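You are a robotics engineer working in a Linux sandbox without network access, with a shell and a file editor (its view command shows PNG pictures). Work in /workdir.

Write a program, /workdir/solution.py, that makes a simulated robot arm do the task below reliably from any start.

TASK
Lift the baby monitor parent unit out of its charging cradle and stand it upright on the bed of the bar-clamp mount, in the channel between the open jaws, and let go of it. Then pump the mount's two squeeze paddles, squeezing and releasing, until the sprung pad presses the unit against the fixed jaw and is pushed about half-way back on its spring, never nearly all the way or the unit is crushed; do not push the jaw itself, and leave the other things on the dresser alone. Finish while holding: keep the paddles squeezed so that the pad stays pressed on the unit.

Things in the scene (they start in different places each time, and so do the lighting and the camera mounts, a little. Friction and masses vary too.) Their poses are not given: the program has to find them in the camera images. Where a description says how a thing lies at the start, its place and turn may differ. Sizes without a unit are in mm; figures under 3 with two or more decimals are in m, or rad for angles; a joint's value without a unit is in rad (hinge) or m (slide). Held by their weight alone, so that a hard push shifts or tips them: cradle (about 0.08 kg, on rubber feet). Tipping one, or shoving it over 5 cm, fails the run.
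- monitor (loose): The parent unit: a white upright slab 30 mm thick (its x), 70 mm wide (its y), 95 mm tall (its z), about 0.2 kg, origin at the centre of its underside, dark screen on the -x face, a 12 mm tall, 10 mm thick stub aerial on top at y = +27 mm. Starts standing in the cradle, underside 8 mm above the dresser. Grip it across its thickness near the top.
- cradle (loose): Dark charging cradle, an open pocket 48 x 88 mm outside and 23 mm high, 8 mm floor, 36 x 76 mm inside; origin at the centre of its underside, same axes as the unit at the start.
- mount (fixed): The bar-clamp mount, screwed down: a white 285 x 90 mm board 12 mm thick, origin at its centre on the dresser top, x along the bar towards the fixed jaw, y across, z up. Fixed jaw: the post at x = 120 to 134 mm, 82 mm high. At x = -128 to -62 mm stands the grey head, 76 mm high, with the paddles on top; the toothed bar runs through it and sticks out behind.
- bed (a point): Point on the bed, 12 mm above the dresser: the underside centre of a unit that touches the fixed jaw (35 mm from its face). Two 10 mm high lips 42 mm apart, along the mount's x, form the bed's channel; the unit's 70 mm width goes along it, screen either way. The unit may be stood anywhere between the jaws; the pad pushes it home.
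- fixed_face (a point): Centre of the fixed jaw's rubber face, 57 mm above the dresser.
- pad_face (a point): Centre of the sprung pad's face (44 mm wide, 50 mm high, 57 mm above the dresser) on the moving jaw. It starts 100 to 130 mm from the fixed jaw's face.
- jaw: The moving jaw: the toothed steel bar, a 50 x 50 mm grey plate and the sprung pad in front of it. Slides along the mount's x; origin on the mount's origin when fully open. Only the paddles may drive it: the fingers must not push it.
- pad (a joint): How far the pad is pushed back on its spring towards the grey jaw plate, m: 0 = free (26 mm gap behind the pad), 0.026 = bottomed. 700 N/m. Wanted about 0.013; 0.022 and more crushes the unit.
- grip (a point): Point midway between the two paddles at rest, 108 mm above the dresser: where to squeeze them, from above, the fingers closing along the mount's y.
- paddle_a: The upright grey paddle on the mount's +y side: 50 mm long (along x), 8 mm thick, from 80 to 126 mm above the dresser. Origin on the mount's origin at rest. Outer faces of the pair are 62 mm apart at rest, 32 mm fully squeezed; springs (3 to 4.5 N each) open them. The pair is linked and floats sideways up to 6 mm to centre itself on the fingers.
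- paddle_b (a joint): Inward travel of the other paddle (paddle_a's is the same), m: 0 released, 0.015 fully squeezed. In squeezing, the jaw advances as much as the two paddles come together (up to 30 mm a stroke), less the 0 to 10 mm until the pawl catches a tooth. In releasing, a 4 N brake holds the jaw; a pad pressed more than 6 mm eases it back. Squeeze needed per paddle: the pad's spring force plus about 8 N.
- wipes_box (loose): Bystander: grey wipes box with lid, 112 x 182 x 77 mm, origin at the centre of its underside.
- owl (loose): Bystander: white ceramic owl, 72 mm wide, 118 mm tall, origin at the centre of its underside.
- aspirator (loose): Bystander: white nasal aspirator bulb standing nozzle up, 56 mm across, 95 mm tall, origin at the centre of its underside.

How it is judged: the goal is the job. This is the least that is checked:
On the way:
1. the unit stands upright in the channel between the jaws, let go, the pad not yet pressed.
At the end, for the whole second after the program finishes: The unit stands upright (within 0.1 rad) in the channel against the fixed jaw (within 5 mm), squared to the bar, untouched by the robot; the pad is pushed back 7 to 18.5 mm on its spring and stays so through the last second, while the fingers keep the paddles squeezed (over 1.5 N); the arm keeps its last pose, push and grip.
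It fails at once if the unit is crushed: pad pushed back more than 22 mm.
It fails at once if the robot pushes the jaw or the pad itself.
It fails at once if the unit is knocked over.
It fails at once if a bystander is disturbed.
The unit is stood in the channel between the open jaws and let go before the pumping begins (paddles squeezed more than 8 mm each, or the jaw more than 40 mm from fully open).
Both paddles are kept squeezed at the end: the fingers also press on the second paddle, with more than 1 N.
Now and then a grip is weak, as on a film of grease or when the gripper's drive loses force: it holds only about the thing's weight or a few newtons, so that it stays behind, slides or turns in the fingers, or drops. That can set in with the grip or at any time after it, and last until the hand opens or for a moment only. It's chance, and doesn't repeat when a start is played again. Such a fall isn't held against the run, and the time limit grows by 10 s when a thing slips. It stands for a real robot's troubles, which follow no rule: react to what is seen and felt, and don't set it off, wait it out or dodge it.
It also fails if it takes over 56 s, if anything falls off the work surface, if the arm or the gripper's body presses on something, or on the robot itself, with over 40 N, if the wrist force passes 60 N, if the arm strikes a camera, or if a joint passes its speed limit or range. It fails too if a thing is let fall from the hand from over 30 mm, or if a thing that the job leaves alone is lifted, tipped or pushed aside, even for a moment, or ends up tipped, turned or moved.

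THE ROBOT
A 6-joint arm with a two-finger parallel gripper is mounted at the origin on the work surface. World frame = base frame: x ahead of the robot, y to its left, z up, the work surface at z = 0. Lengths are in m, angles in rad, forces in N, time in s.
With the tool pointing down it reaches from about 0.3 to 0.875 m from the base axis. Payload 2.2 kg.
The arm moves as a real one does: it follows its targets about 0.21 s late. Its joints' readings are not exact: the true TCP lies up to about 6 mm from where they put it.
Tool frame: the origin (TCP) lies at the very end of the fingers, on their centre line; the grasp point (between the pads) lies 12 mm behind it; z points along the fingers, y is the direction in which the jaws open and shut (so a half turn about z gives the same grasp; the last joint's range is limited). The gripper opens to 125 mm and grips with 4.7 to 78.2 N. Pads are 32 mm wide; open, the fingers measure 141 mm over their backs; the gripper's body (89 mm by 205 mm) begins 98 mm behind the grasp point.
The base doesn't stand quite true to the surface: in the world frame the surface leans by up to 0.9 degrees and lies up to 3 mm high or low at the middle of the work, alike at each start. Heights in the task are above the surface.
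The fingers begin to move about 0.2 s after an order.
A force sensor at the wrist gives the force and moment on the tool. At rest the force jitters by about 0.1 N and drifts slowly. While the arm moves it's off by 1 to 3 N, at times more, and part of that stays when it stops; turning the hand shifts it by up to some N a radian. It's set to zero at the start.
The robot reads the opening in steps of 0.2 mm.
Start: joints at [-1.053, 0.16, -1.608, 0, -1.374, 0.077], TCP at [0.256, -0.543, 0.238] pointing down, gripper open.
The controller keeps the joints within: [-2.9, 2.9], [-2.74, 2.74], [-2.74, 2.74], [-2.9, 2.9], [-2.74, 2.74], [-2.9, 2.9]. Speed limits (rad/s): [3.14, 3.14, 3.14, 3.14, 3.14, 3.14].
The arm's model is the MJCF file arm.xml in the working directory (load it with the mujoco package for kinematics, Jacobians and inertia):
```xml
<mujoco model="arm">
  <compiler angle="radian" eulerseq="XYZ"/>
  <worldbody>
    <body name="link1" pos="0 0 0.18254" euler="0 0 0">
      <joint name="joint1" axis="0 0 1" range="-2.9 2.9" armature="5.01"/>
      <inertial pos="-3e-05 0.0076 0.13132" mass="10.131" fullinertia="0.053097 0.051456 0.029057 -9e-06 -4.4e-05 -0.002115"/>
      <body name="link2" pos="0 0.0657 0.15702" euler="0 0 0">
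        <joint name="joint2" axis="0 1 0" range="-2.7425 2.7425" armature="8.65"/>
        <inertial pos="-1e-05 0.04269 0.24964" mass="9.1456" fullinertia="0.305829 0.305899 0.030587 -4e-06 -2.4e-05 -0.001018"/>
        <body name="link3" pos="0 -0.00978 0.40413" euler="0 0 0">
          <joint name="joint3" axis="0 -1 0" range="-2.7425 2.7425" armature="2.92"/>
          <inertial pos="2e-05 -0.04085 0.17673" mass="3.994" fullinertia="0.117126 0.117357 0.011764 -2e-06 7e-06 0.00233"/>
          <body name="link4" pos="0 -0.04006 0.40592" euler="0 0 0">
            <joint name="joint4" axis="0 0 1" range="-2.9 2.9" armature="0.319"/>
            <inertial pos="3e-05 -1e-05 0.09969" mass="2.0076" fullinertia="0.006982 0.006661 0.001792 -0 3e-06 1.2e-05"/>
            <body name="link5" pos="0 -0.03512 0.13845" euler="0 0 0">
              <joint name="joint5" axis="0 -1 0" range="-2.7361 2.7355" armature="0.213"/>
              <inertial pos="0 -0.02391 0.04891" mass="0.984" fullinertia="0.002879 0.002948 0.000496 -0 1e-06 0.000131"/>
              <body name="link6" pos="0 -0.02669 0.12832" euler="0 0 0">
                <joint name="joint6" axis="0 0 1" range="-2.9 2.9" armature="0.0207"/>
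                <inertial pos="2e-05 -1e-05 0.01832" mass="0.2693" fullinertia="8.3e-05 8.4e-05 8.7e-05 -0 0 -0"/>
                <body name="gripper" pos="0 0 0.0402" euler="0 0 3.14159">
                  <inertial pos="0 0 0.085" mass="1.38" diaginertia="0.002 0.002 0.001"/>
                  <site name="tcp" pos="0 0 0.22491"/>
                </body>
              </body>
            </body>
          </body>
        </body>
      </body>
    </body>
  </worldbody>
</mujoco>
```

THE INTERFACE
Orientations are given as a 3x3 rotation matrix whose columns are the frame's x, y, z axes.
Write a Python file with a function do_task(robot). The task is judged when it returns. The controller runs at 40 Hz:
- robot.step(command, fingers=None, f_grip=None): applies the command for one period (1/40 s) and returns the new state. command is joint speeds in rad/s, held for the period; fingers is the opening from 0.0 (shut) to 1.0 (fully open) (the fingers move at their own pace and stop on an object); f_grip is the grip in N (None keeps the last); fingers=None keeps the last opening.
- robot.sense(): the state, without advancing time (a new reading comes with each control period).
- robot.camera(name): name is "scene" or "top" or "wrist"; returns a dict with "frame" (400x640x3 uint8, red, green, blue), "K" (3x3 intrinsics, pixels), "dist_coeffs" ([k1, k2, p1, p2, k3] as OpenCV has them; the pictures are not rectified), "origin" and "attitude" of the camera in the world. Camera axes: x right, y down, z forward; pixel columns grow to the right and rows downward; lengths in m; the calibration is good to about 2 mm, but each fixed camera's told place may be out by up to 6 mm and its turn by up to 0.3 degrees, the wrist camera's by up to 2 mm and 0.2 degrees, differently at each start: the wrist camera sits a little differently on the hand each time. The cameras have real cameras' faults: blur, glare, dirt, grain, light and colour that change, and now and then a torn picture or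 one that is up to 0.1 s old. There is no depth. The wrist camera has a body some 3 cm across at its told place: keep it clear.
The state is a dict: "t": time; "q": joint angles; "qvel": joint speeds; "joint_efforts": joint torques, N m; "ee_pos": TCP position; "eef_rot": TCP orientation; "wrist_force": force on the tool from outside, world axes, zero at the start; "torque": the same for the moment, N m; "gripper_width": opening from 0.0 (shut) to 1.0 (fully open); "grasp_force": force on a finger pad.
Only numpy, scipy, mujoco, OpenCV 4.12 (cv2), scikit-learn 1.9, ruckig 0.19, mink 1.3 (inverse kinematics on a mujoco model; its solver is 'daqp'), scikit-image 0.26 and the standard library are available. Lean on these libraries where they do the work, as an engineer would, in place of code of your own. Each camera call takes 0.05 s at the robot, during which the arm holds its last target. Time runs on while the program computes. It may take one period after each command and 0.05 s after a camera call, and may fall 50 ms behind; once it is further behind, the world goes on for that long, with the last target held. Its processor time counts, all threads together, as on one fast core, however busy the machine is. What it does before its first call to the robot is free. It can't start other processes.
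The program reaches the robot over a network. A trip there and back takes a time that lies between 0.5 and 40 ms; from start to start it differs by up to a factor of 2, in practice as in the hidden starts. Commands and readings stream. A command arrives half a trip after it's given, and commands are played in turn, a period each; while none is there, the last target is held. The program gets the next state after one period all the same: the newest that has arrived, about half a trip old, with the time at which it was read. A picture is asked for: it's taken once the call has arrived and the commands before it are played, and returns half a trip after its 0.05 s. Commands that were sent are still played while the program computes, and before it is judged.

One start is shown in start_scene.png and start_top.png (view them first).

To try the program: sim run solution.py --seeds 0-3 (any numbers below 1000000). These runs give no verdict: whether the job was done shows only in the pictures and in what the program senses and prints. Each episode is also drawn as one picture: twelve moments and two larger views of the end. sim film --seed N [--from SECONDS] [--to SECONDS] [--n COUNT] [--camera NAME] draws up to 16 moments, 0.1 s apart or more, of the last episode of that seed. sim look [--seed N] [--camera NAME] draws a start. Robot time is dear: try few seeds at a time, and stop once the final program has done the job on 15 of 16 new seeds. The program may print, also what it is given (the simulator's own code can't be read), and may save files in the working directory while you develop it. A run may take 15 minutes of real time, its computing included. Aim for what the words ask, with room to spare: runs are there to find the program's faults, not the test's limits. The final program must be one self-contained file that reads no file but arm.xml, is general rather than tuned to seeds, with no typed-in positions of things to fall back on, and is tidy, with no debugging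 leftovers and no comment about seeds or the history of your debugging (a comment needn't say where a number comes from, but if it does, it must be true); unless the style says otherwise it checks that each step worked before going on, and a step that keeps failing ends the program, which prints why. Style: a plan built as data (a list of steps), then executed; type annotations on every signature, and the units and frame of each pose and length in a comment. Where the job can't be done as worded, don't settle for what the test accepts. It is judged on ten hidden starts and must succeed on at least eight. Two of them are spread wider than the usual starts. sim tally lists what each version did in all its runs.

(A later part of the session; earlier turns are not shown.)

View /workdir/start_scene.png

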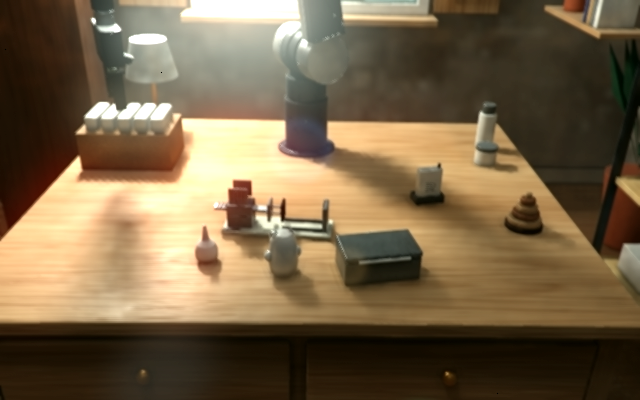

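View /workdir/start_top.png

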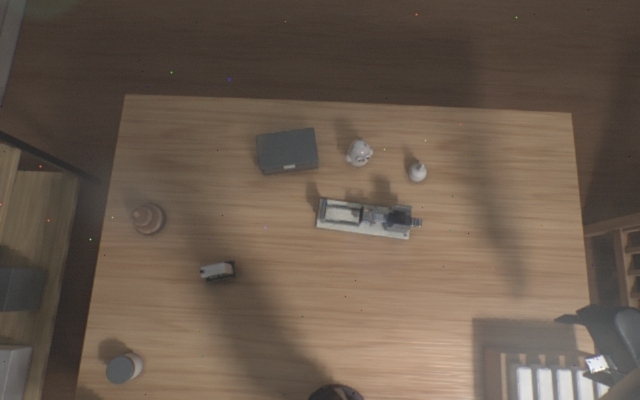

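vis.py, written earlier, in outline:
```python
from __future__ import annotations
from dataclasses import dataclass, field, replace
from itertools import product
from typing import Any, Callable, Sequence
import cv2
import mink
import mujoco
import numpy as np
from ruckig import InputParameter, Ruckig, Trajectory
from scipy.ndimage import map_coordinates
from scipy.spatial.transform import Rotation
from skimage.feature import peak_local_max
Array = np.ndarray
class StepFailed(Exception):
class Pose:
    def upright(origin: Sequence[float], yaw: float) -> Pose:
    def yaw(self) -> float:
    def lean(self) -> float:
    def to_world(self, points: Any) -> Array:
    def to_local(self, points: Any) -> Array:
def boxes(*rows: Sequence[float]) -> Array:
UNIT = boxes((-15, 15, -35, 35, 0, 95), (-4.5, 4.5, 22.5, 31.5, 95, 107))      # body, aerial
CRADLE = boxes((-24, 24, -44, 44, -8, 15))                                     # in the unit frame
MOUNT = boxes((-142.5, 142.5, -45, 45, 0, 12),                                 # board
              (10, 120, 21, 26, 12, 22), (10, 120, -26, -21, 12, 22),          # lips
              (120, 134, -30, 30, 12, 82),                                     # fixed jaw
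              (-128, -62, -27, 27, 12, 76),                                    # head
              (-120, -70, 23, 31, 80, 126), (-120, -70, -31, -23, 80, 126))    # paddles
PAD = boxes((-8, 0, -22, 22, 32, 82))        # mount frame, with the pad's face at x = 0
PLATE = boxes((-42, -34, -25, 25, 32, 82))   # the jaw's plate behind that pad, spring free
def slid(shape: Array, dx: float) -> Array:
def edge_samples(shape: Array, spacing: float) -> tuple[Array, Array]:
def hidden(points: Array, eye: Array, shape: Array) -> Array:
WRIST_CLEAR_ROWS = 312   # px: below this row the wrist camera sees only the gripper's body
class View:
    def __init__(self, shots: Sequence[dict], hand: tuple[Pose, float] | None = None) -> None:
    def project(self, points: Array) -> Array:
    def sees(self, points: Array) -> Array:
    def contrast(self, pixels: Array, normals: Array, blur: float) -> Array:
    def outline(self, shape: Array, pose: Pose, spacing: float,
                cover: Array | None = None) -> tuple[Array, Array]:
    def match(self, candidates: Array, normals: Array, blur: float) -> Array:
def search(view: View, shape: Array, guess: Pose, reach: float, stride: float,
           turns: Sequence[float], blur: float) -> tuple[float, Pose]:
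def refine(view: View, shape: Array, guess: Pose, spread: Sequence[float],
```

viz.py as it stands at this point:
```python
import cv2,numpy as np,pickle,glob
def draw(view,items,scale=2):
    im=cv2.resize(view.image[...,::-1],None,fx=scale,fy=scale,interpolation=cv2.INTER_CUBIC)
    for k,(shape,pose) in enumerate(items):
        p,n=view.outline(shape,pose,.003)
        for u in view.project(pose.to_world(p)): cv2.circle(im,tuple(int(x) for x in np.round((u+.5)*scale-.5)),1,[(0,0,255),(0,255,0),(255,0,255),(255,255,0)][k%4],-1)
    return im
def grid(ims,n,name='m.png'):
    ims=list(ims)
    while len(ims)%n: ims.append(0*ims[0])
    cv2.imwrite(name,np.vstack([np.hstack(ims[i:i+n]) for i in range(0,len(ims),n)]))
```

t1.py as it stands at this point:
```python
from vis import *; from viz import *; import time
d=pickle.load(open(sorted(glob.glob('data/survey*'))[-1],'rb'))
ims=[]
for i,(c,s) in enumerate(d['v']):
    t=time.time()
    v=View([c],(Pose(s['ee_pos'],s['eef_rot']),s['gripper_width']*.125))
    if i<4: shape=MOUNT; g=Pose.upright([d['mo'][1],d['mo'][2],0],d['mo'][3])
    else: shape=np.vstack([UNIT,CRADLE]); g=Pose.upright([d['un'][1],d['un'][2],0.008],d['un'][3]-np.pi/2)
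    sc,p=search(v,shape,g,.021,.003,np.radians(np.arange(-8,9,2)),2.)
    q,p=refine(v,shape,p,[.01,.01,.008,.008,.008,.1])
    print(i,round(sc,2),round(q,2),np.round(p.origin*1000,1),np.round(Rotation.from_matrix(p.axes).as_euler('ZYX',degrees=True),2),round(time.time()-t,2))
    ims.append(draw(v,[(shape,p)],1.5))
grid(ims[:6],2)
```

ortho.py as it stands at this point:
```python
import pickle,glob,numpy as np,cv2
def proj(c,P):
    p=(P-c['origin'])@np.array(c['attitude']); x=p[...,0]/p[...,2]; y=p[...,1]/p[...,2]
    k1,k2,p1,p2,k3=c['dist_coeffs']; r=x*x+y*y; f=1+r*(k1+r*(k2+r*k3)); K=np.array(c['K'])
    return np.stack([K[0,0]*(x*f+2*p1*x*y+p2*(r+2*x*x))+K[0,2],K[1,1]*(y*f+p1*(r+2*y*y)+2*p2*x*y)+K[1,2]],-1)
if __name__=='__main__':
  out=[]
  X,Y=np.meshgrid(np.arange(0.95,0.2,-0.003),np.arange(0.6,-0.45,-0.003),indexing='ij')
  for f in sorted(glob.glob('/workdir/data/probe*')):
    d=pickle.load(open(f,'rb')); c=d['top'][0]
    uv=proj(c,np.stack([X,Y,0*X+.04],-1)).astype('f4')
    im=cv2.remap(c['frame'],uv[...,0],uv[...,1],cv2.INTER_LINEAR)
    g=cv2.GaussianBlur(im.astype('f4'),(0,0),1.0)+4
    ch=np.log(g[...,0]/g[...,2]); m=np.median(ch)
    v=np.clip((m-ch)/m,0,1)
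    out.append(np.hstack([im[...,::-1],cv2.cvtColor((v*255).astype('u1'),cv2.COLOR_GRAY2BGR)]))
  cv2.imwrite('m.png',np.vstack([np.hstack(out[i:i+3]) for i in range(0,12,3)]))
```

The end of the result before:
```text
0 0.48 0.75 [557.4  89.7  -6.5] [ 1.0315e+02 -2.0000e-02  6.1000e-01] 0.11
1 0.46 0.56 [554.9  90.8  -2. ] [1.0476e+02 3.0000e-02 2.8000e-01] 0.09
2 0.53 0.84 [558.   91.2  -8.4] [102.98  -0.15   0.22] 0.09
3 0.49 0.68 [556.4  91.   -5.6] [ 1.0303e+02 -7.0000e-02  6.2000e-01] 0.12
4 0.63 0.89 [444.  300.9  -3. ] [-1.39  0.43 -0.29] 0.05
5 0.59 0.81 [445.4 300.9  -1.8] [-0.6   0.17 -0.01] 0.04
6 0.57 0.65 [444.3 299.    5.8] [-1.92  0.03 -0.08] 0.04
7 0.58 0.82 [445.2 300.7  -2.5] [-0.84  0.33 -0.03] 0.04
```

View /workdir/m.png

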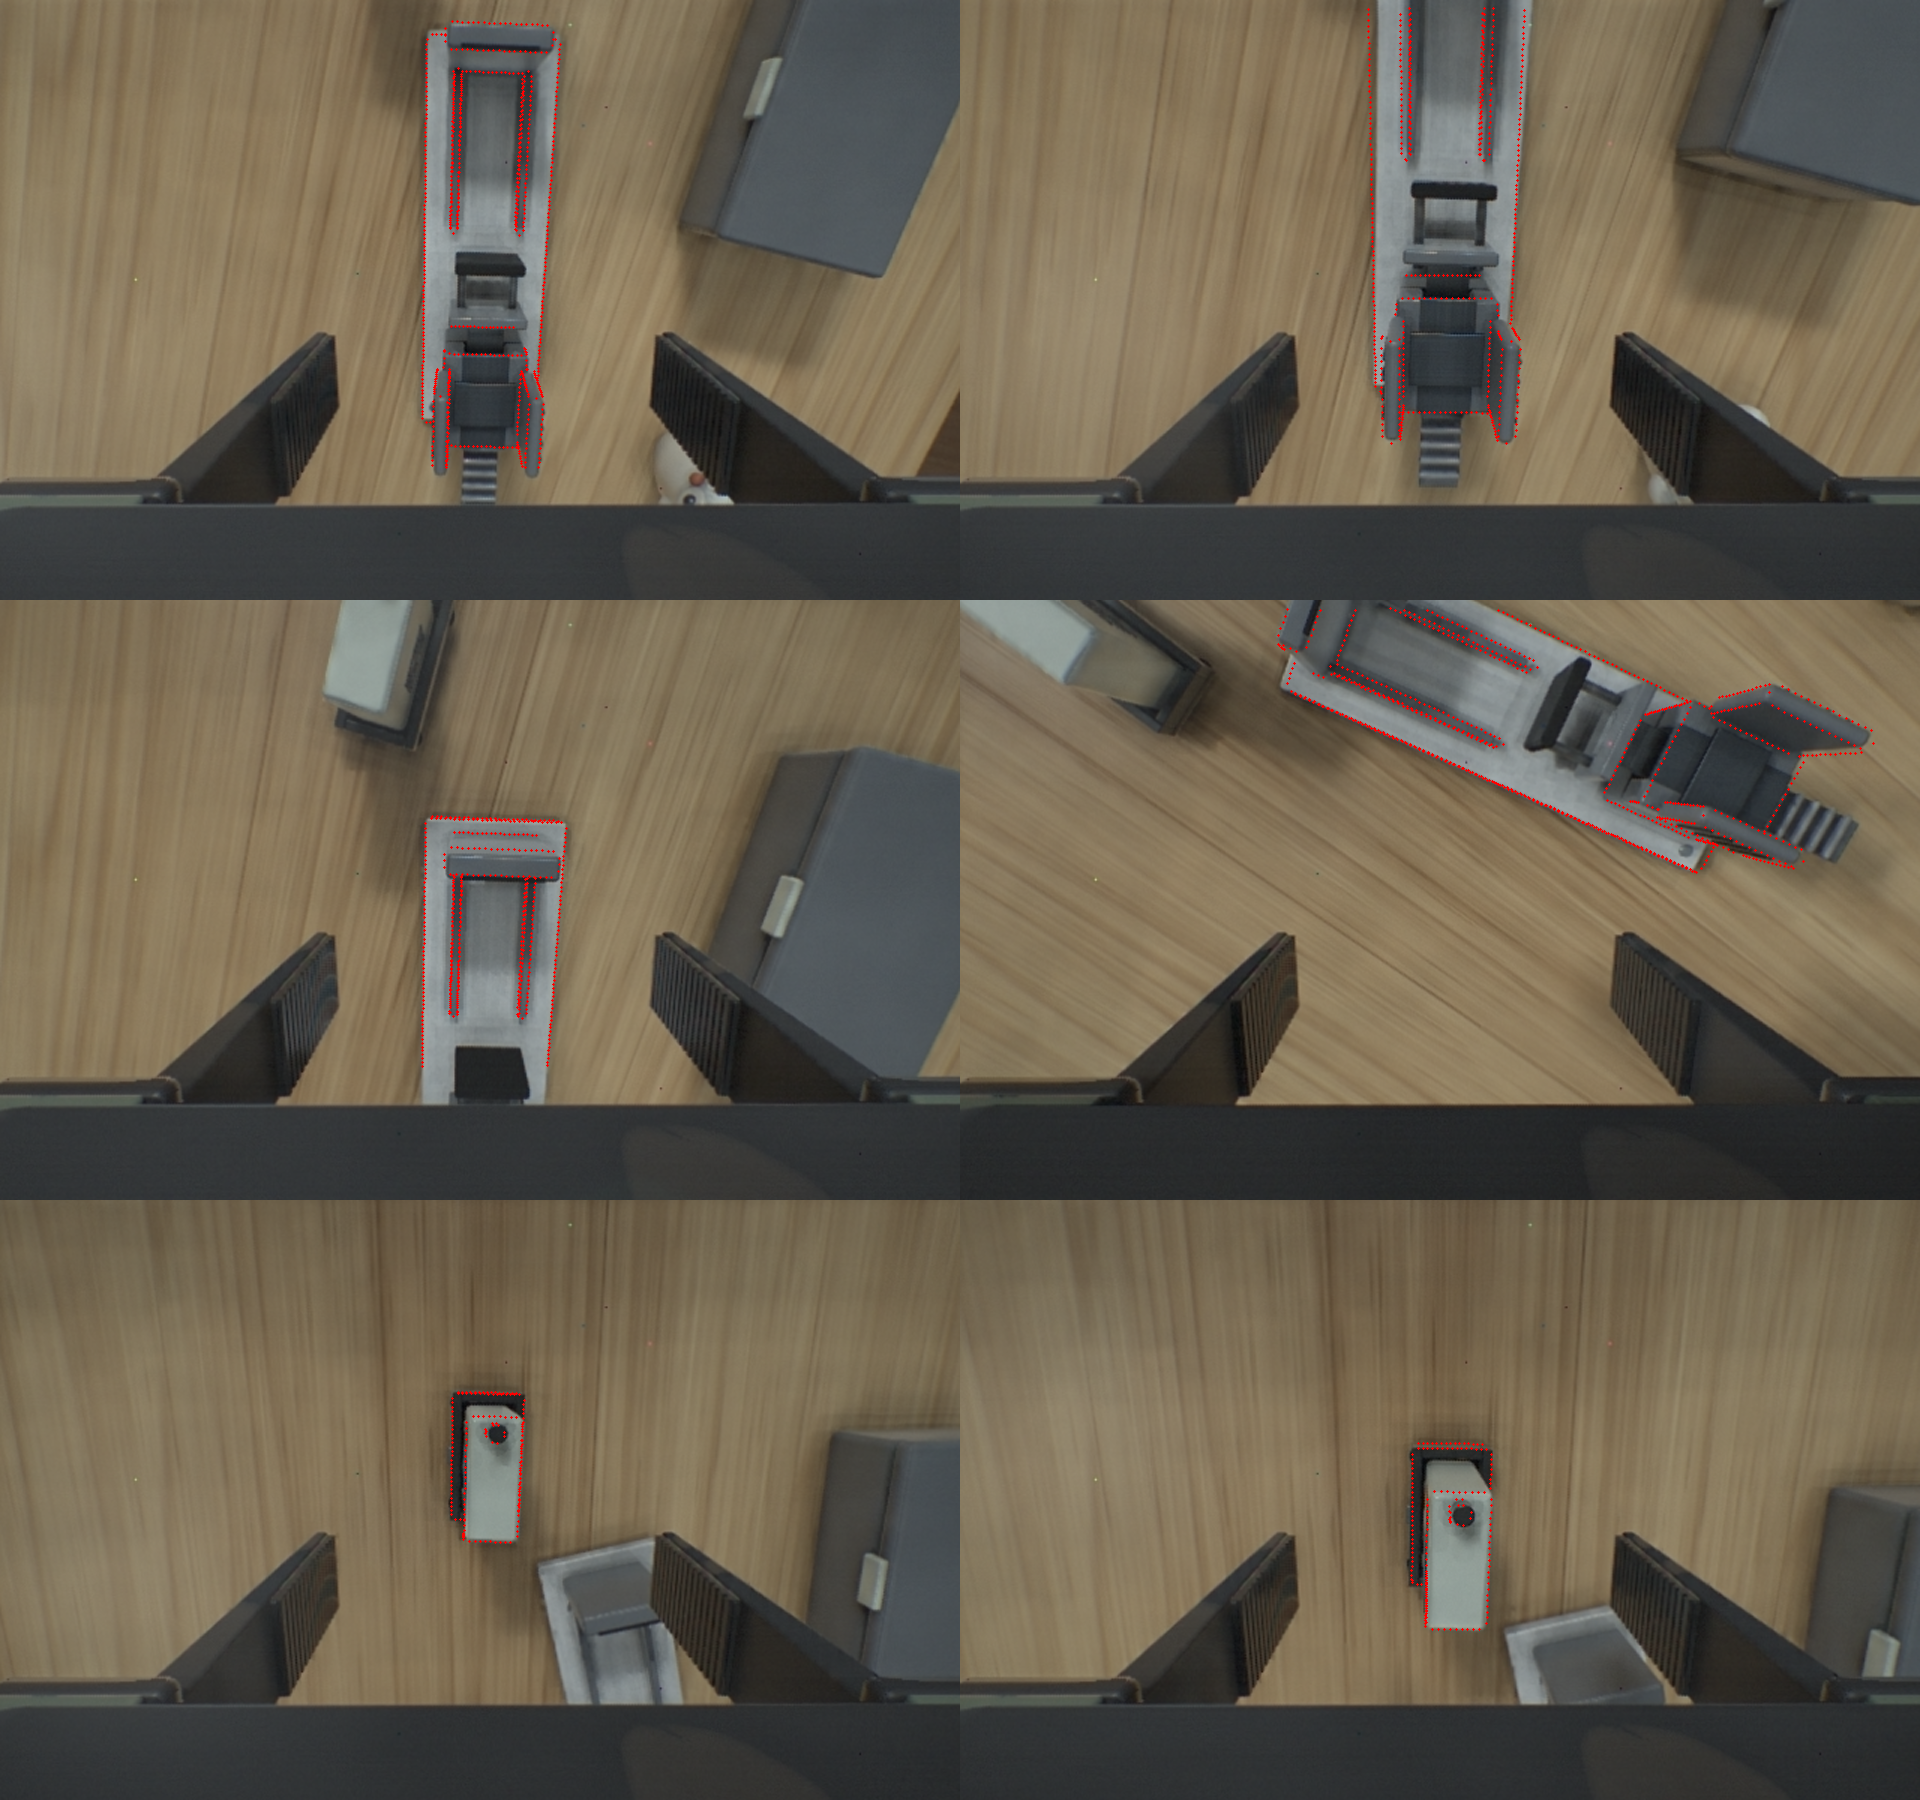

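```bash
cd /workdir; cat > p3_find.py <<'E'
def measure(view: View, shape: Array, guess: Pose, reach: float, turn: float) -> tuple[float, Pose]:
    """Fit a standing shape in a wrist picture; returns (share of edges found, pose in the world).

    The guess may be out by reach (m) sideways, by turn (rad) in yaw and by 15 mm in height.
    """
    _, rough = search(view, shape, guess, reach, 0.003, np.arange(-turn, turn + 1e-6, 0.035), 2.0)
    sight = rough.to_world([0, 0, 0.05]) - view.camera.origin
    fits = []
    for height in np.arange(-0.015, 0.016, 0.005):
        start = Pose(rough.origin + sight * height / sight[2], rough.axes)
        _, start = search(view, shape, start, 0.0045, 0.0015, (-0.025, -0.012, 0, 0.012, 0.025), 1.0)
        share, pose = refine(view, shape, start, (0.005, 0.005, 0.005, 0.007, 0.007, 0.05), (3, 3, 2, 2))
        points, normals = view.outline(shape, pose, 0.003)
        if share > 0:
            fits.append((view.match(pose.to_world(points)[None], normals, 1.0)[0], share, pose))
    return max(fits, key=lambda fit: fit[0], default=(0, 0.0, guess))[1:]


class GreyMap:
    """The dresser seen from above as a grid, 1 where it is grey or white and 0 where it is wood."""

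    CELL = 0.004     # m
    HEIGHT = 0.04    # m, world z of the plane the picture is laid on

    def __init__(self, view: View) -> None:
        x, y = np.meshgrid(np.arange(0.1, 0.95, self.CELL), np.arange(-0.8, 0.8, self.CELL), indexing="ij")
        self.points = np.dstack([x, y, np.full_like(x, self.HEIGHT)])   # m, world
        self.in_reach = (np.hypot(x, y) > 0.27) & (np.hypot(x, y) < 0.85)
        flat = cv2.remap(view.image, view.project(self.points).astype(np.float32), None,
                         cv2.INTER_LINEAR, borderMode=cv2.BORDER_REPLICATE)
        flat = cv2.GaussianBlur(flat.astype(np.float32), (0, 0), 0.8) + 4
        redness = np.log(flat[..., 0] / flat[..., 2])
        self.grey = np.clip(1 - redness / np.median(redness[self.in_reach]), 0, 1).astype(np.float32)

    def patches(self, size: tuple[float, float], count: int) -> list[tuple[float, Pose]]:
        """The best (contrast, world pose) of grey rectangles of this size (m, along x and y) on wood."""
        rim = 0.016   # m of wood wanted around the rectangle
        half = int((np.hypot(*size) / 2 + rim) / self.CELL) + 1
        a, b = np.mgrid[-half:half + 1, -half:half + 1] * self.CELL
        yaws, responses = np.radians(np.arange(0, 180, 6)), []
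        for yaw in yaws:
            outside = np.maximum(np.abs(a * np.cos(yaw) + b * np.sin(yaw)) - size[0] / 2,
                                 np.abs(b * np.cos(yaw) - a * np.sin(yaw)) - size[1] / 2)
            inner, ring = outside < 0, (outside >= 0) & (outside < rim)
            responses.append(cv2.filter2D(self.grey, -1, inner / inner.sum() - ring / ring.sum()))
        best, turn = np.max(responses, axis=0) * self.in_reach, np.argmax(responses, axis=0)
        return [(float(best[i, j]), Pose.upright([*self.points[i, j, :2], 0], yaws[turn[i, j]]))
                for i, j in peak_local_max(best, min_distance=8, num_peaks=count)]


def candidates(views: Sequence[View], shape: Array, patches: Sequence[tuple[float, Pose]],
               height: float, turn: float) -> list[tuple[float, Pose]]:
    """Grey patches, either way round, as (score, world pose) of the shape, likeliest first.

    views: the top camera's, then others. height: world z (m) of the shape's origin.
    turn: how far a patch's yaw may be out, rad.
    """
    scored = []
    for (contrast, patch), flip in product(patches, (0, np.pi)):
        guess = Pose.upright(patch.origin + [0, 0, height], patch.yaw + flip)
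        score, pose = search(views[0], shape, guess, 0.018, 0.003, np.linspace(-turn, turn, 5), 1.0)
        others = [search(view, shape, pose, 0.012, 0.003, (0,), 1.0)[0] for view in views[1:]]
        scored.append((score + sum(others) + 0.5 * contrast, pose))
    return sorted(scored, key=lambda item: -item[0])


E
cat p1_head.py p2_vision.py p3_find.py > vis.py; cat > t1.py <<'E'
from vis import *; from viz import *; import time
d=pickle.load(open(sorted(glob.glob('data/survey*'))[-1],'rb'))
ims=[]
for i,(c,s) in enumerate(d['v']):
    t=time.time()
    v=View([c],(Pose(s['ee_pos'],s['eef_rot']),s['gripper_width']*.125))
    if i<4: shape=MOUNT; g=Pose.upright([d['mo'][1],d['mo'][2],0],d['mo'][3])
    else: shape=np.vstack([UNIT,CRADLE]); g=Pose.upright([d['un'][1],d['un'][2],0.008],d['un'][3]-np.pi/2)
    q,p=measure(v,shape,g,.021,.14)
    print(i,round(q,2),np.round(p.origin*1000,1),np.round(Rotation.from_matrix(p.axes).as_euler('ZYX',degrees=True),2),round(time.time()-t,2))
ims=[]
for f in sorted(glob.glob('data/probe*')):
    d=pickle.load(open(f,'rb')); t=time.time()
    vs=[View(d['top']),View(d['scene'])]; g=GreyMap(vs[0])
    m=candidates(vs,MOUNT,g.patches((.3,.095),2),0,.06); t1=time.time()-t
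    U=np.vstack([UNIT,CRADLE])
    u=candidates(vs,U,g.patches((.048,.085),8),.008,.2)
    print(round(t1,2),round(time.time()-t,2),[(round(s,2),np.round(p.origin[:2],2).tolist(),round(np.degrees(p.yaw))) for s,p in m[:3]]); print('      ',[(round(s,2),np.round(p.origin[:2],2).tolist(),round(np.degrees(p.yaw))) for s,p in u[:4]])
    ims.append(np.hstack([draw(v,[(MOUNT,m[0][1]),(U,u[0][1])],2)[200:650,350:1000] for v in vs]))
grid(ims[:12],2)
E
python t1.py
```

```text
0 0.74 [557.5  89.7  -6.7] [ 1.0314e+02 -1.0000e-02  4.7000e-01] 0.43
1 0.7 [557.4  90.2  -5.6] [103.32   0.15   0.42] 0.39
2 0.84 [558.   91.2  -8.3] [102.97  -0.13   0.18] 0.37
3 0.71 [556.9  89.9  -9. ] [103.09   0.13   0.75] 0.45
4 0.89 [444.1 300.8  -4.2] [-1.43  0.38 -0.19] 0.12
5 0.77 [445.6 300.3  -4.4] [-0.94  0.14  0.06] 0.13
6 0.83 [444.4 302.1   6. ] [-1.2  -0.08 -0.12] 0.12
7 0.77 [445.6 300.5  -3.6] [-0.74  0.19  0.01] 0.14
0.34 0.64 [(1.23, [0.55, 0.01], 76), (0.93, [0.55, 0.01], -104), (0.6, [0.17, -0.61], -87)]
       [(1.0, [0.58, 0.31], 5), (0.99, [0.58, 0.31], -175), (0.8, [0.53, -0.09], -96), (0.79, [0.53, -0.09], 84)]
0.34 0.63 [(1.38, [0.49, -0.08], 78), (1.06, [0.49, -0.09], -102), (0.45, [0.16, -0.61], -93)]
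       [(1.21, [0.52, 0.34], 18), (1.15, [0.52, 0.34], -162), (0.85, [0.51, 0.03], -96), (0.83, [0.51, 0.03], 78)]
0.34 0.63 [(1.31, [0.52, -0.14], 92), (1.0, [0.52, -0.14], -87), (0.56, [0.16, -0.62], -87)]
       [(1.48, [0.54, 0.36], -24), (1.41, [0.54, 0.36], 156), (0.77, [0.5, -0.01], -90), (0.76, [0.5, -0.01], 96)]
0.31 0.59 [(1.3, [0.56, 0.11], 104), (1.04, [0.56, 0.11], -76), (0.86, [0.51, 0.23], -69)]
       [(1.43, [0.44, 0.31], 0), (1.38, [0.44, 0.32], 180), (0.76, [0.53, 0.21], -78), (0.75, [0.53, 0.21], 102)]
0.32 0.63 [(1.35, [0.51, -0.06], 78), (1.05, [0.51, -0.06], -102), (0.6, [0.74, -0.31], 117)]
       [(1.23, [0.55, 0.21], 11), (1.2, [0.55, 0.21], -169), (0.82, [0.53, 0.04], -91), (0.79, [0.53, 0.05], 89)]
0.34 0.63 [(1.53, [0.53, -0.07], 87), (1.15, [0.53, -0.07], -92), (0.59, [0.77, 0.28], -99)]
       [(1.54, [0.48, 0.25], 0), (1.51, [0.48, 0.25], 180), (0.88, [0.53, 0.04], -90), (0.87, [0.53, 0.04], 90)]
0.33 0.64 [(1.19, [0.59, -0.08], 82), (0.86, [0.59, -0.09], -98), (0.49, [0.69, 0.04], -166)]
       [(1.34, [0.39, 0.19], -24), (1.29, [0.39, 0.19], 156), (0.69, [0.6, -0.18], 85), (0.67, [0.61, 0.02], 89)]
0.32 0.6 [(1.54, [0.5, -0.06], 84), (1.22, [0.5, -0.06], -94), (0.69, [0.76, -0.04], 93)]
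       [(1.5, [0.38, 0.25], 24), (1.45, [0.38, 0.25], -156), (1.05, [0.51, 0.05], 84), (1.03, [0.51, 0.05], -96)]
0.31 0.6 [(1.27, [0.48, -0.02], 99), (0.97, [0.49, -0.03], -81), (0.58, [0.82, -0.11], 105)]
       [(1.38, [0.41, 0.23], -18), (1.3, [0.41, 0.23], 156), (0.92, [0.5, -0.11], -84), (0.9, [0.48, -0.11], 102)]
0.32 0.62 [(1.4, [0.52, -0.12], 80), (1.03, [0.52, -0.12], -100), (0.7, [0.76, -0.05], 88)]
       [(1.53, [0.47, 0.23], 0), (1.47, [0.47, 0.23], 180), (0.87, [0.54, -0.0], -102), (0.86, [0.54, -0.0], 78)]
0.34 0.65 [(1.35, [0.48, -0.17], 98), (1.1, [0.48, -0.17], -82), (0.65, [0.8, -0.15], -75)]
       [(1.47, [0.55, 0.39], -18), (1.4, [0.55, 0.39], 162), (1.02, [0.46, -0.05], -84), (1.0, [0.46, -0.05], 96)]
0.32 0.6 [(1.36, [0.47, -0.14], 76), (1.03, [0.47, -0.14], -104), (0.69, [0.73, 0.12], 87)]
       [(0.88, [0.49, -0.04], -102), (0.88, [0.49, -0.04], 78), (0.8, [0.45, -0.24], -108), (0.78, [0.45, -0.24], 72)]
```

```bash
cd /workdir; python - <<'E'
import re
s=open('p3_find.py').read()
old=s[s.index("        flat = cv2.GaussianBlur(flat.astype"):s.index("    def patches")]
new='''        near, around = (image.astype(np.float32) + 4 for image in
                        (cv2.GaussianBlur(flat, (0, 0), 0.8), cv2.medianBlur(flat, 71)))
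        redness, wood = (np.log(image[..., 0] / image[..., 2]) for image in (near, around))
        greyer = (wood - redness) / np.maximum(wood, 0.6 * np.median(wood[self.in_reach]))
        darker = 4 * (1 - near[..., 0] / around[..., 0]) * (around[..., 0] > 252)   # where glare bleaches the wood
        self.grey = np.clip(np.maximum(greyer, darker), 0, 1).astype(np.float32)

    def on(self, pose: Pose, half_size: tuple[float, float]) -> Array:
        """Which cells lie in the rectangle of this half size (m) around a world pose."""
        return (np.abs(pose.to_local(self.points)[..., :2]) < half_size).all(-1)

'''
s=s.replace(old,new)
s=s.replace("def patches(self, size: tuple[float, float], count: int)","def patches(self, size: tuple[float, float], count: int, allowed: Array)").replace("axis=0) * self.in_reach,","axis=0) * allowed,")
open('p3_find.py','w').write(s)
E
cat p1_head.py p2_vision.py p3_find.py > vis.py; cat > t2.py <<'E'
from vis import *; from viz import *; import time
ims=[];gs=[]
for f in sorted(glob.glob('data/probe*')):
    d=pickle.load(open(f,'rb')); t=time.time()
    vs=[View(d['top']),View(d['scene'])]; g=GreyMap(vs[0])
    m=candidates(vs,MOUNT,g.patches((.3,.095),2,g.in_reach),0,.06); t1=time.time()-t
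    U=np.vstack([UNIT,CRADLE])
    u=candidates(vs,U,g.patches((.048,.085),10,g.in_reach&~g.on(m[0][1],(.18,.07))),.008,.2)
    print(round(t1,2),round(time.time()-t,2),[(round(s,2),np.round(p.origin[:2],2).tolist(),round(np.degrees(p.yaw))) for s,p in m[:1]],[(round(s,2),np.round(p.origin[:2],2).tolist(),round(np.degrees(p.yaw))) for s,p in u[:6:2]])
    ims.append(np.hstack([draw(v,[(MOUNT,m[0][1]),(U,u[0][1])],1.5)[180:480,250:750] for v in vs])); gs.append((g.grey[::-1,::-1]*255).astype('u1'))
grid(ims[:12],2); grid(gs,4,'m2.png')
E
python t2.py
```

View /workdir/m.png

View /workdir/m2.png

```text
0.34 0.71 [(1.24, [0.55, 0.01], 76)] [(1.02, [0.58, 0.31], 5), (0.72, [0.2, -0.72], 174), (0.71, [0.79, 0.03], -90)]
0.36 0.72 [(1.39, [0.49, -0.08], 78)] [(1.21, [0.52, 0.34], 18), (0.65, [0.79, 0.0], -143), (0.63, [0.19, -0.76], 180)]
0.35 0.72 [(1.32, [0.52, -0.14], 92)] [(1.48, [0.54, 0.36], -24), (0.69, [0.19, -0.72], 174), (0.67, [0.77, 0.23], -107)]
0.34 0.72 [(1.31, [0.56, 0.11], 104)] [(1.43, [0.44, 0.31], 0), (0.69, [0.76, -0.02], -155), (0.65, [0.75, 0.17], -90)]
0.35 0.7 [(1.36, [0.51, -0.06], 78)] [(1.23, [0.55, 0.21], 11), (0.72, [0.72, 0.25], 149), (0.65, [0.74, -0.33], -72)]
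0.34 0.7 [(1.53, [0.53, -0.07], 87)] [(1.53, [0.48, 0.25], 0), (0.77, [0.83, -0.01], 114), (0.72, [0.17, -0.72], -162)]
0.33 0.69 [(1.19, [0.59, -0.08], 82)] [(1.35, [0.39, 0.19], -24), (0.77, [0.15, -0.66], 167), (0.65, [0.2, -0.75], 0)]
0.34 0.7 [(1.55, [0.5, -0.06], 84)] [(1.52, [0.38, 0.25], 24), (0.8, [0.76, -0.29], 48), (0.79, [0.78, 0.23], -83)]
0.34 0.71 [(1.28, [0.48, -0.02], 99)] [(1.38, [0.41, 0.23], -18), (0.66, [0.17, -0.76], -151), (0.6, [0.83, -0.0], 7)]
0.36 0.74 [(1.4, [0.52, -0.12], 80)] [(1.53, [0.47, 0.23], 0), (0.8, [0.76, 0.22], -119), (0.69, [0.77, -0.09], 96)]
0.35 0.73 [(1.35, [0.48, -0.17], 98)] [(1.03, [0.57, 0.36], -95), (0.82, [0.18, 0.59], 108), (0.8, [0.79, -0.04], 60)]
0.34 0.73 [(1.35, [0.47, -0.14], 76)] [(1.32, [0.4, 0.16], 12), (0.84, [0.56, 0.59], -13), (0.72, [0.74, 0.02], 119)]
```

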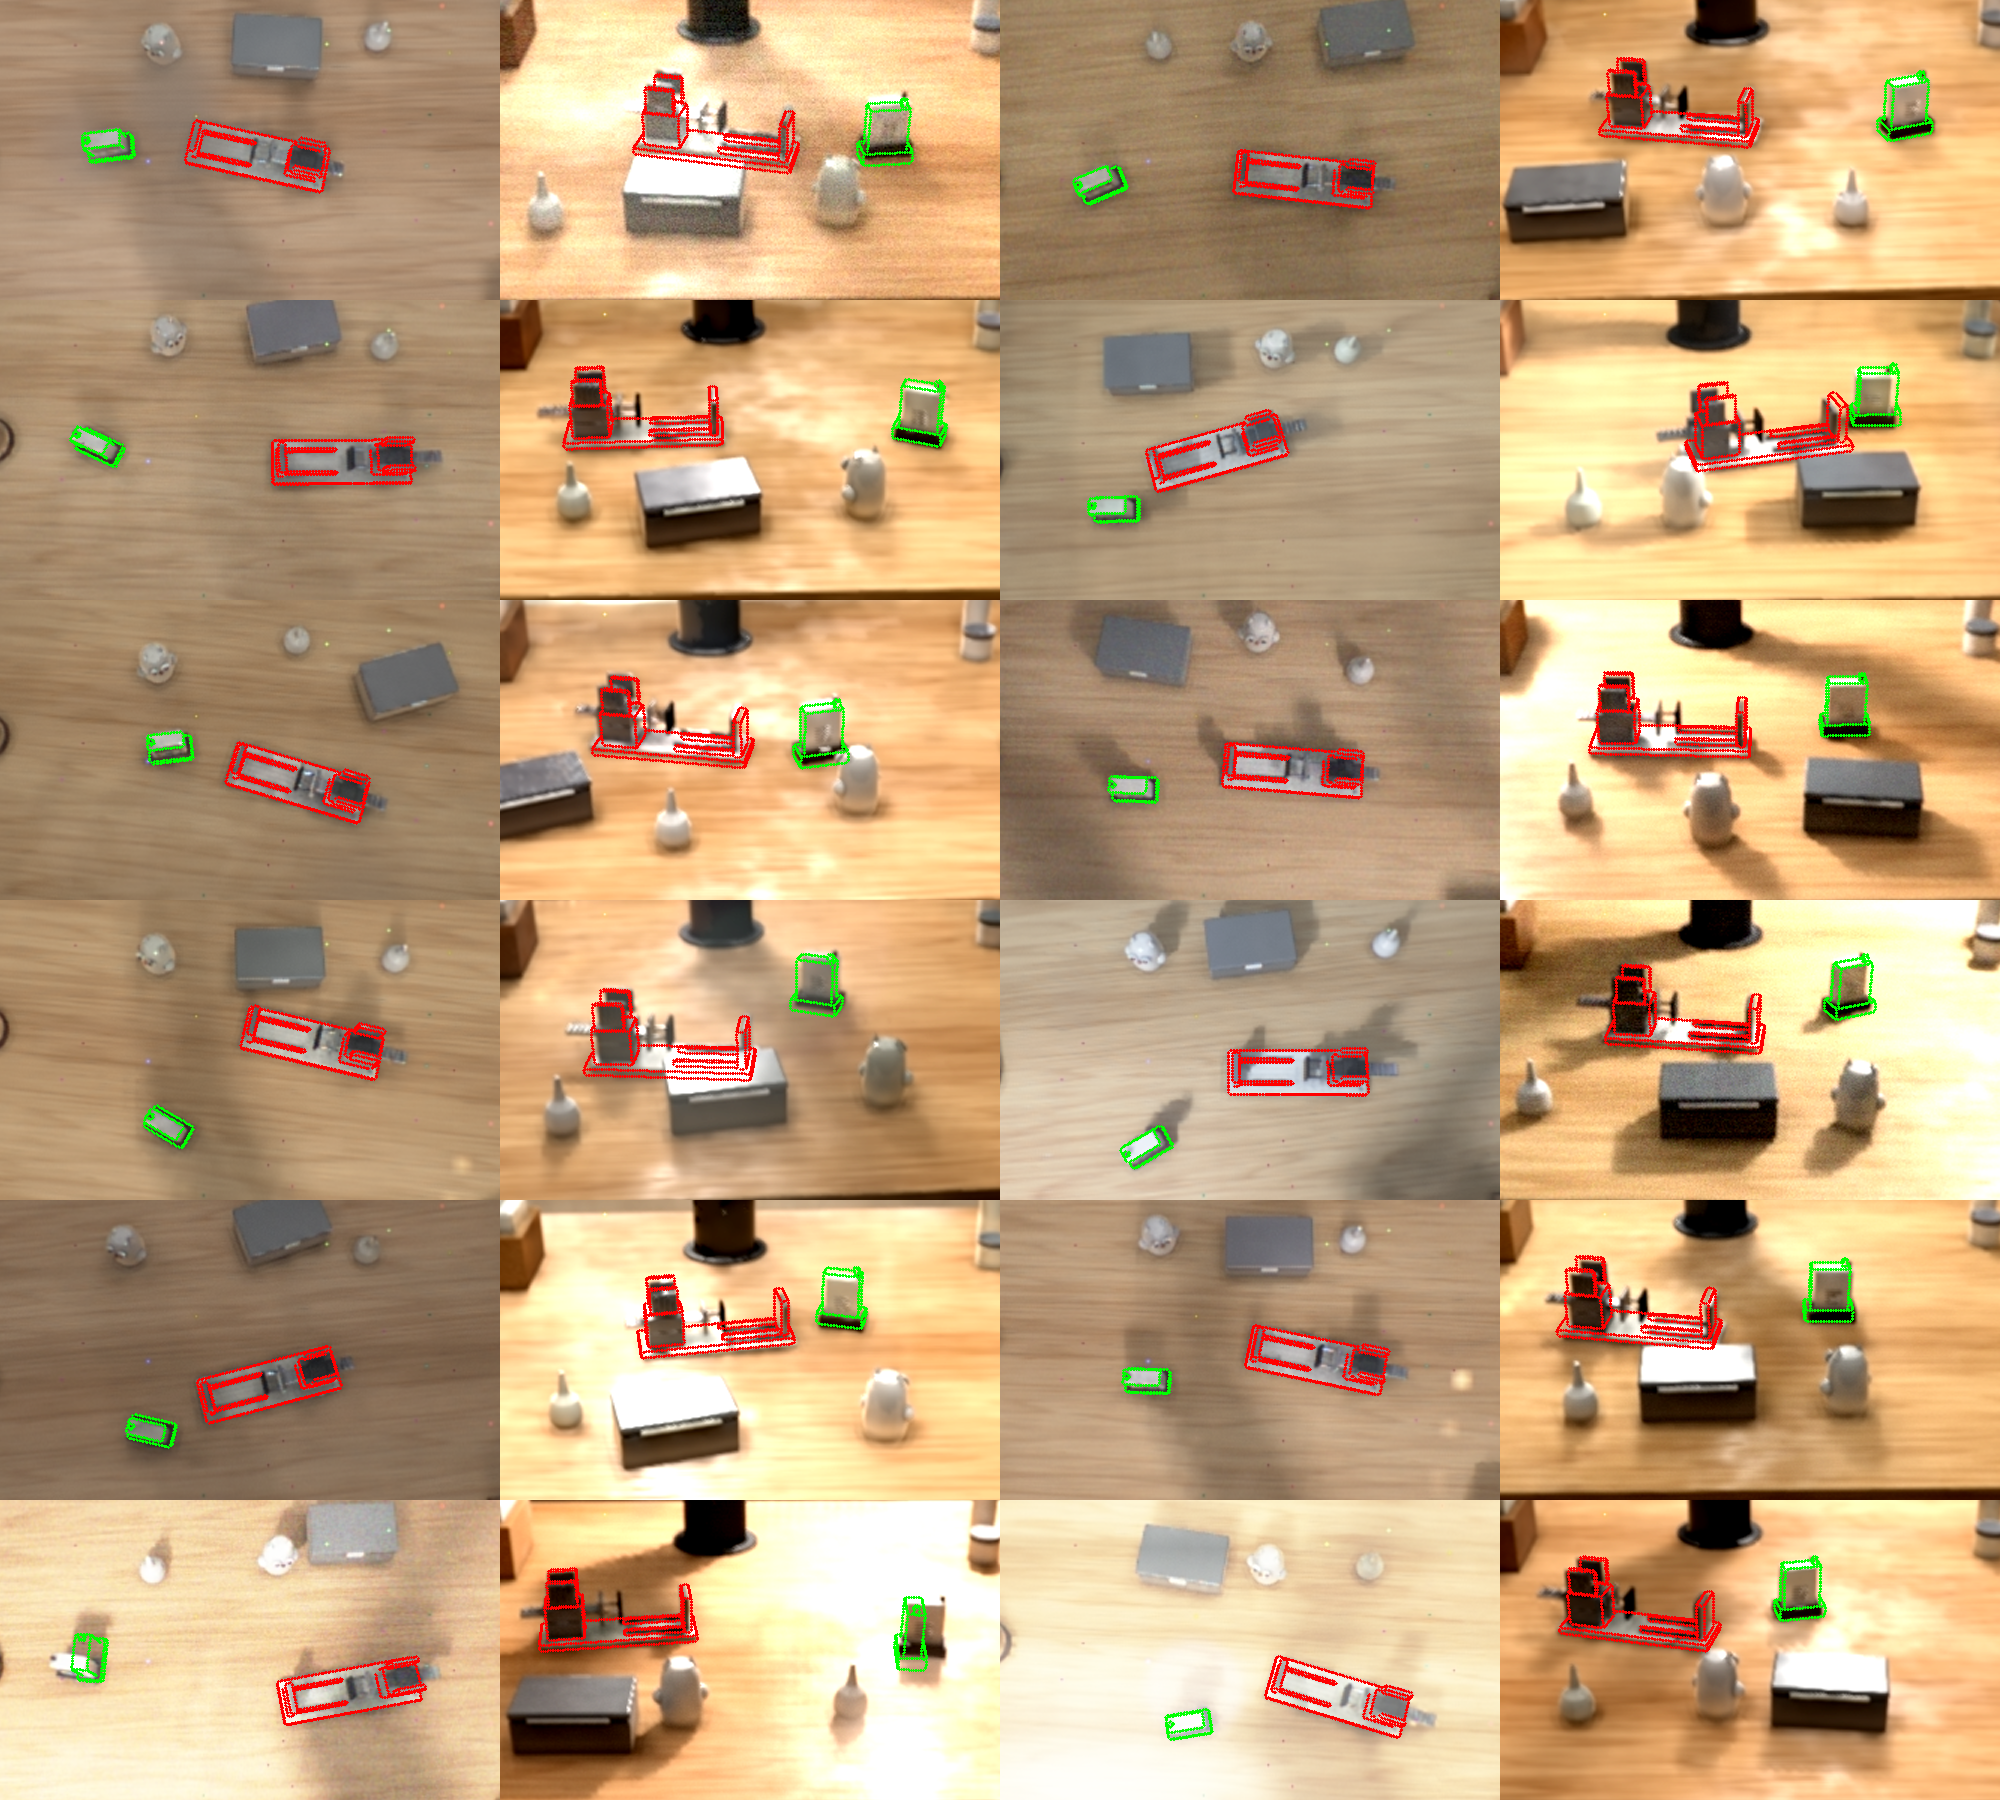

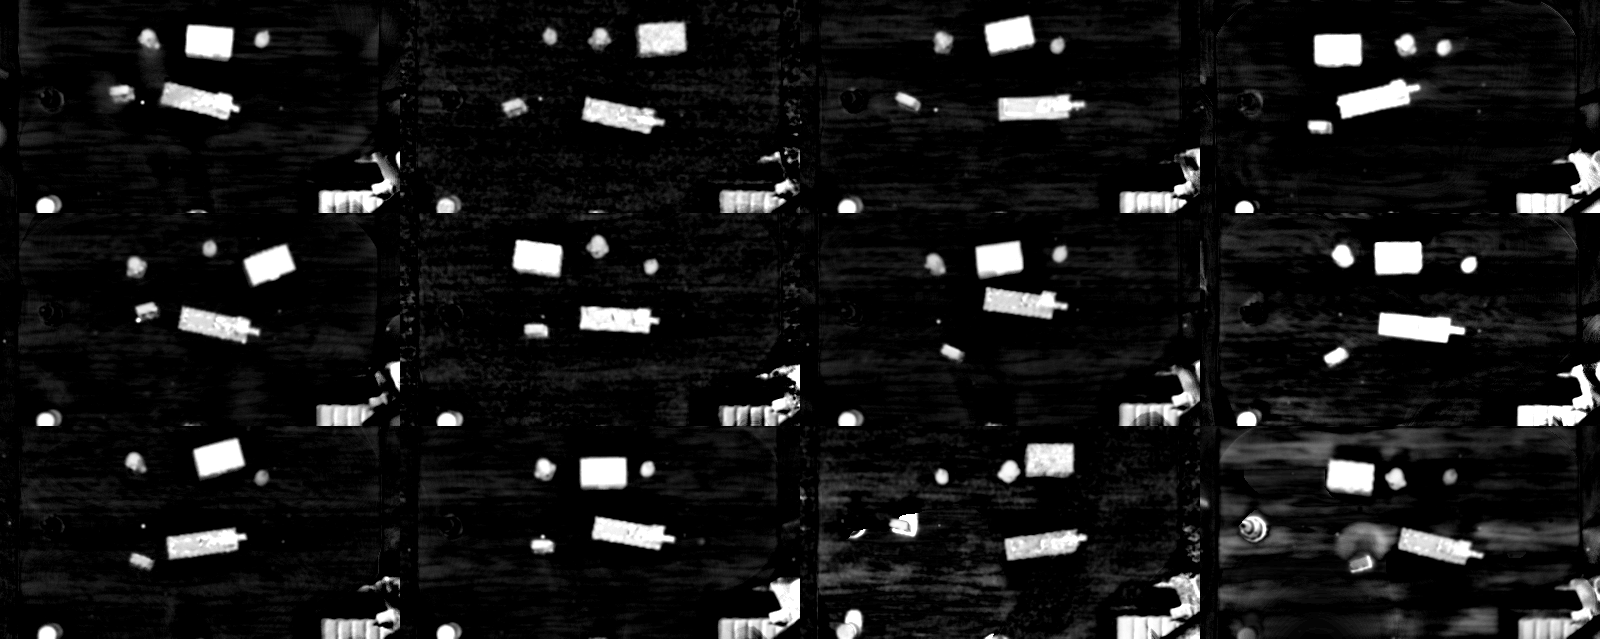

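```bash
cd /workdir; python - <<'E'
s=open('p3_find.py').read()
s=s.replace('''        greyer = (wood - redness) / np.maximum(wood, 0.6 * np.median(wood[self.in_reach]))
        darker = 4 * (1 - near[..., 0] / around[..., 0]) * (around[..., 0] > 252)   # where glare bleaches the wood
''','''        bleached = 0.7 * np.median(wood[self.in_reach])   # below this, glare has taken the wood's colour
        greyer = (wood - redness) / np.maximum(wood, bleached)
        darker = 4 * (1 - near[..., 0] / around[..., 0]) * (wood < bleached) * (around[..., 0] > 250)
''')
s=s[:s.index("def candidates")]+'''def candidates(views: Sequence[View], shape: Array, patches: Sequence[tuple[float, Pose]],
               height: float, turns: Sequence[float]) -> list[tuple[float, Pose]]:
    """The shape fitted near each grey patch, as (score, world pose), likeliest first.

    views: the top camera's, then others. height: world z (m) of the shape's origin.
    turns: the yaws to try, rad from the patch's own.
    """
    scored = []
    for contrast, patch in patches:
        guess = Pose(patch.origin + [0, 0, height], patch.axes)
        _, pose = search(views[0], shape, guess, 0.028, 0.004, turns, 1.0)
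        score, pose = search(views[0], shape, pose, 0.004, 0.002, (-0.08, -0.04, 0, 0.04, 0.08), 1.0)
        others = [search(view, shape, pose, 0.012, 0.003, (0,), 1.0)[0] for view in views[1:]]
        scored.append((score + sum(others) + 0.5 * contrast, pose))
    return sorted(scored, key=lambda item: -item[0])


'''
open('p3_find.py','w').write(s)
s=open('t2.py').read()
s=s.replace(",0,.06)",",0,(-.05,0,.05,np.pi-.05,np.pi,np.pi+.05))").replace(",.008,.2)",",.008,np.radians(np.arange(0,180,12)))").replace("u[:6:2]","u[:3]").replace(",10,g",",8,g")
open('t2.py','w').write(s)
E
cat p1_head.py p2_vision.py p3_find.py > vis.py; python t2.py
```

```text
0.31 0.76 [(1.23, [0.55, 0.01], 77)] [(0.99, [0.58, 0.31], -176), (0.72, [0.19, -0.74], -2), (0.7, [0.78, 0.2], -155)]
0.31 0.74 [(1.38, [0.49, -0.08], 78)] [(1.22, [0.52, 0.34], 18), (0.66, [0.78, -0.01], 139), (0.64, [0.12, -0.7], -98)]
0.3 0.79 [(1.32, [0.52, -0.13], 93)] [(1.48, [0.54, 0.36], -25), (0.73, [0.75, 0.01], -175), (0.66, [0.77, 0.22], 170)]
0.32 0.8 [(1.31, [0.56, 0.11], 104)] [(1.41, [0.44, 0.32], 179), (0.77, [0.71, 0.19], -173), (0.72, [0.76, -0.02], -163)]
0.29 0.71 [(1.37, [0.51, -0.06], 78)] [(1.27, [0.55, 0.21], 14), (0.73, [0.73, 0.25], -143), (0.65, [0.74, -0.33], 110)]
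0.29 0.74 [(1.53, [0.53, -0.07], 87)] [(1.5, [0.48, 0.25], 179), (0.8, [0.76, -0.2], 106), (0.73, [0.18, -0.74], 174)]
0.3 0.74 [(1.18, [0.59, -0.08], 81)] [(1.28, [0.39, 0.19], 156), (0.77, [0.15, -0.66], 170), (0.72, [0.73, 0.26], -166)]
0.31 0.75 [(1.56, [0.5, -0.06], 84)] [(1.52, [0.38, 0.25], 25), (0.84, [0.77, 0.22], -149), (0.8, [0.76, -0.29], 44)]
0.29 0.76 [(1.28, [0.48, -0.02], 99)] [(1.34, [0.41, 0.23], 160), (0.66, [0.79, 0.26], -162), (0.65, [0.19, -0.72], 172)]
0.3 0.73 [(1.4, [0.52, -0.12], 81)] [(1.48, [0.47, 0.23], 179), (0.86, [0.72, -0.07], -175), (0.79, [0.76, 0.22], -122)]
0.31 0.75 [(1.35, [0.48, -0.17], 99)] [(1.44, [0.55, 0.39], 164), (0.87, [0.76, -0.04], 142), (0.82, [0.77, 0.22], -96)]
0.3 0.72 [(1.34, [0.47, -0.14], 78)] [(1.29, [0.4, 0.16], 16), (0.79, [0.73, 0.02], -161), (0.77, [0.7, 0.25], 168)]
```

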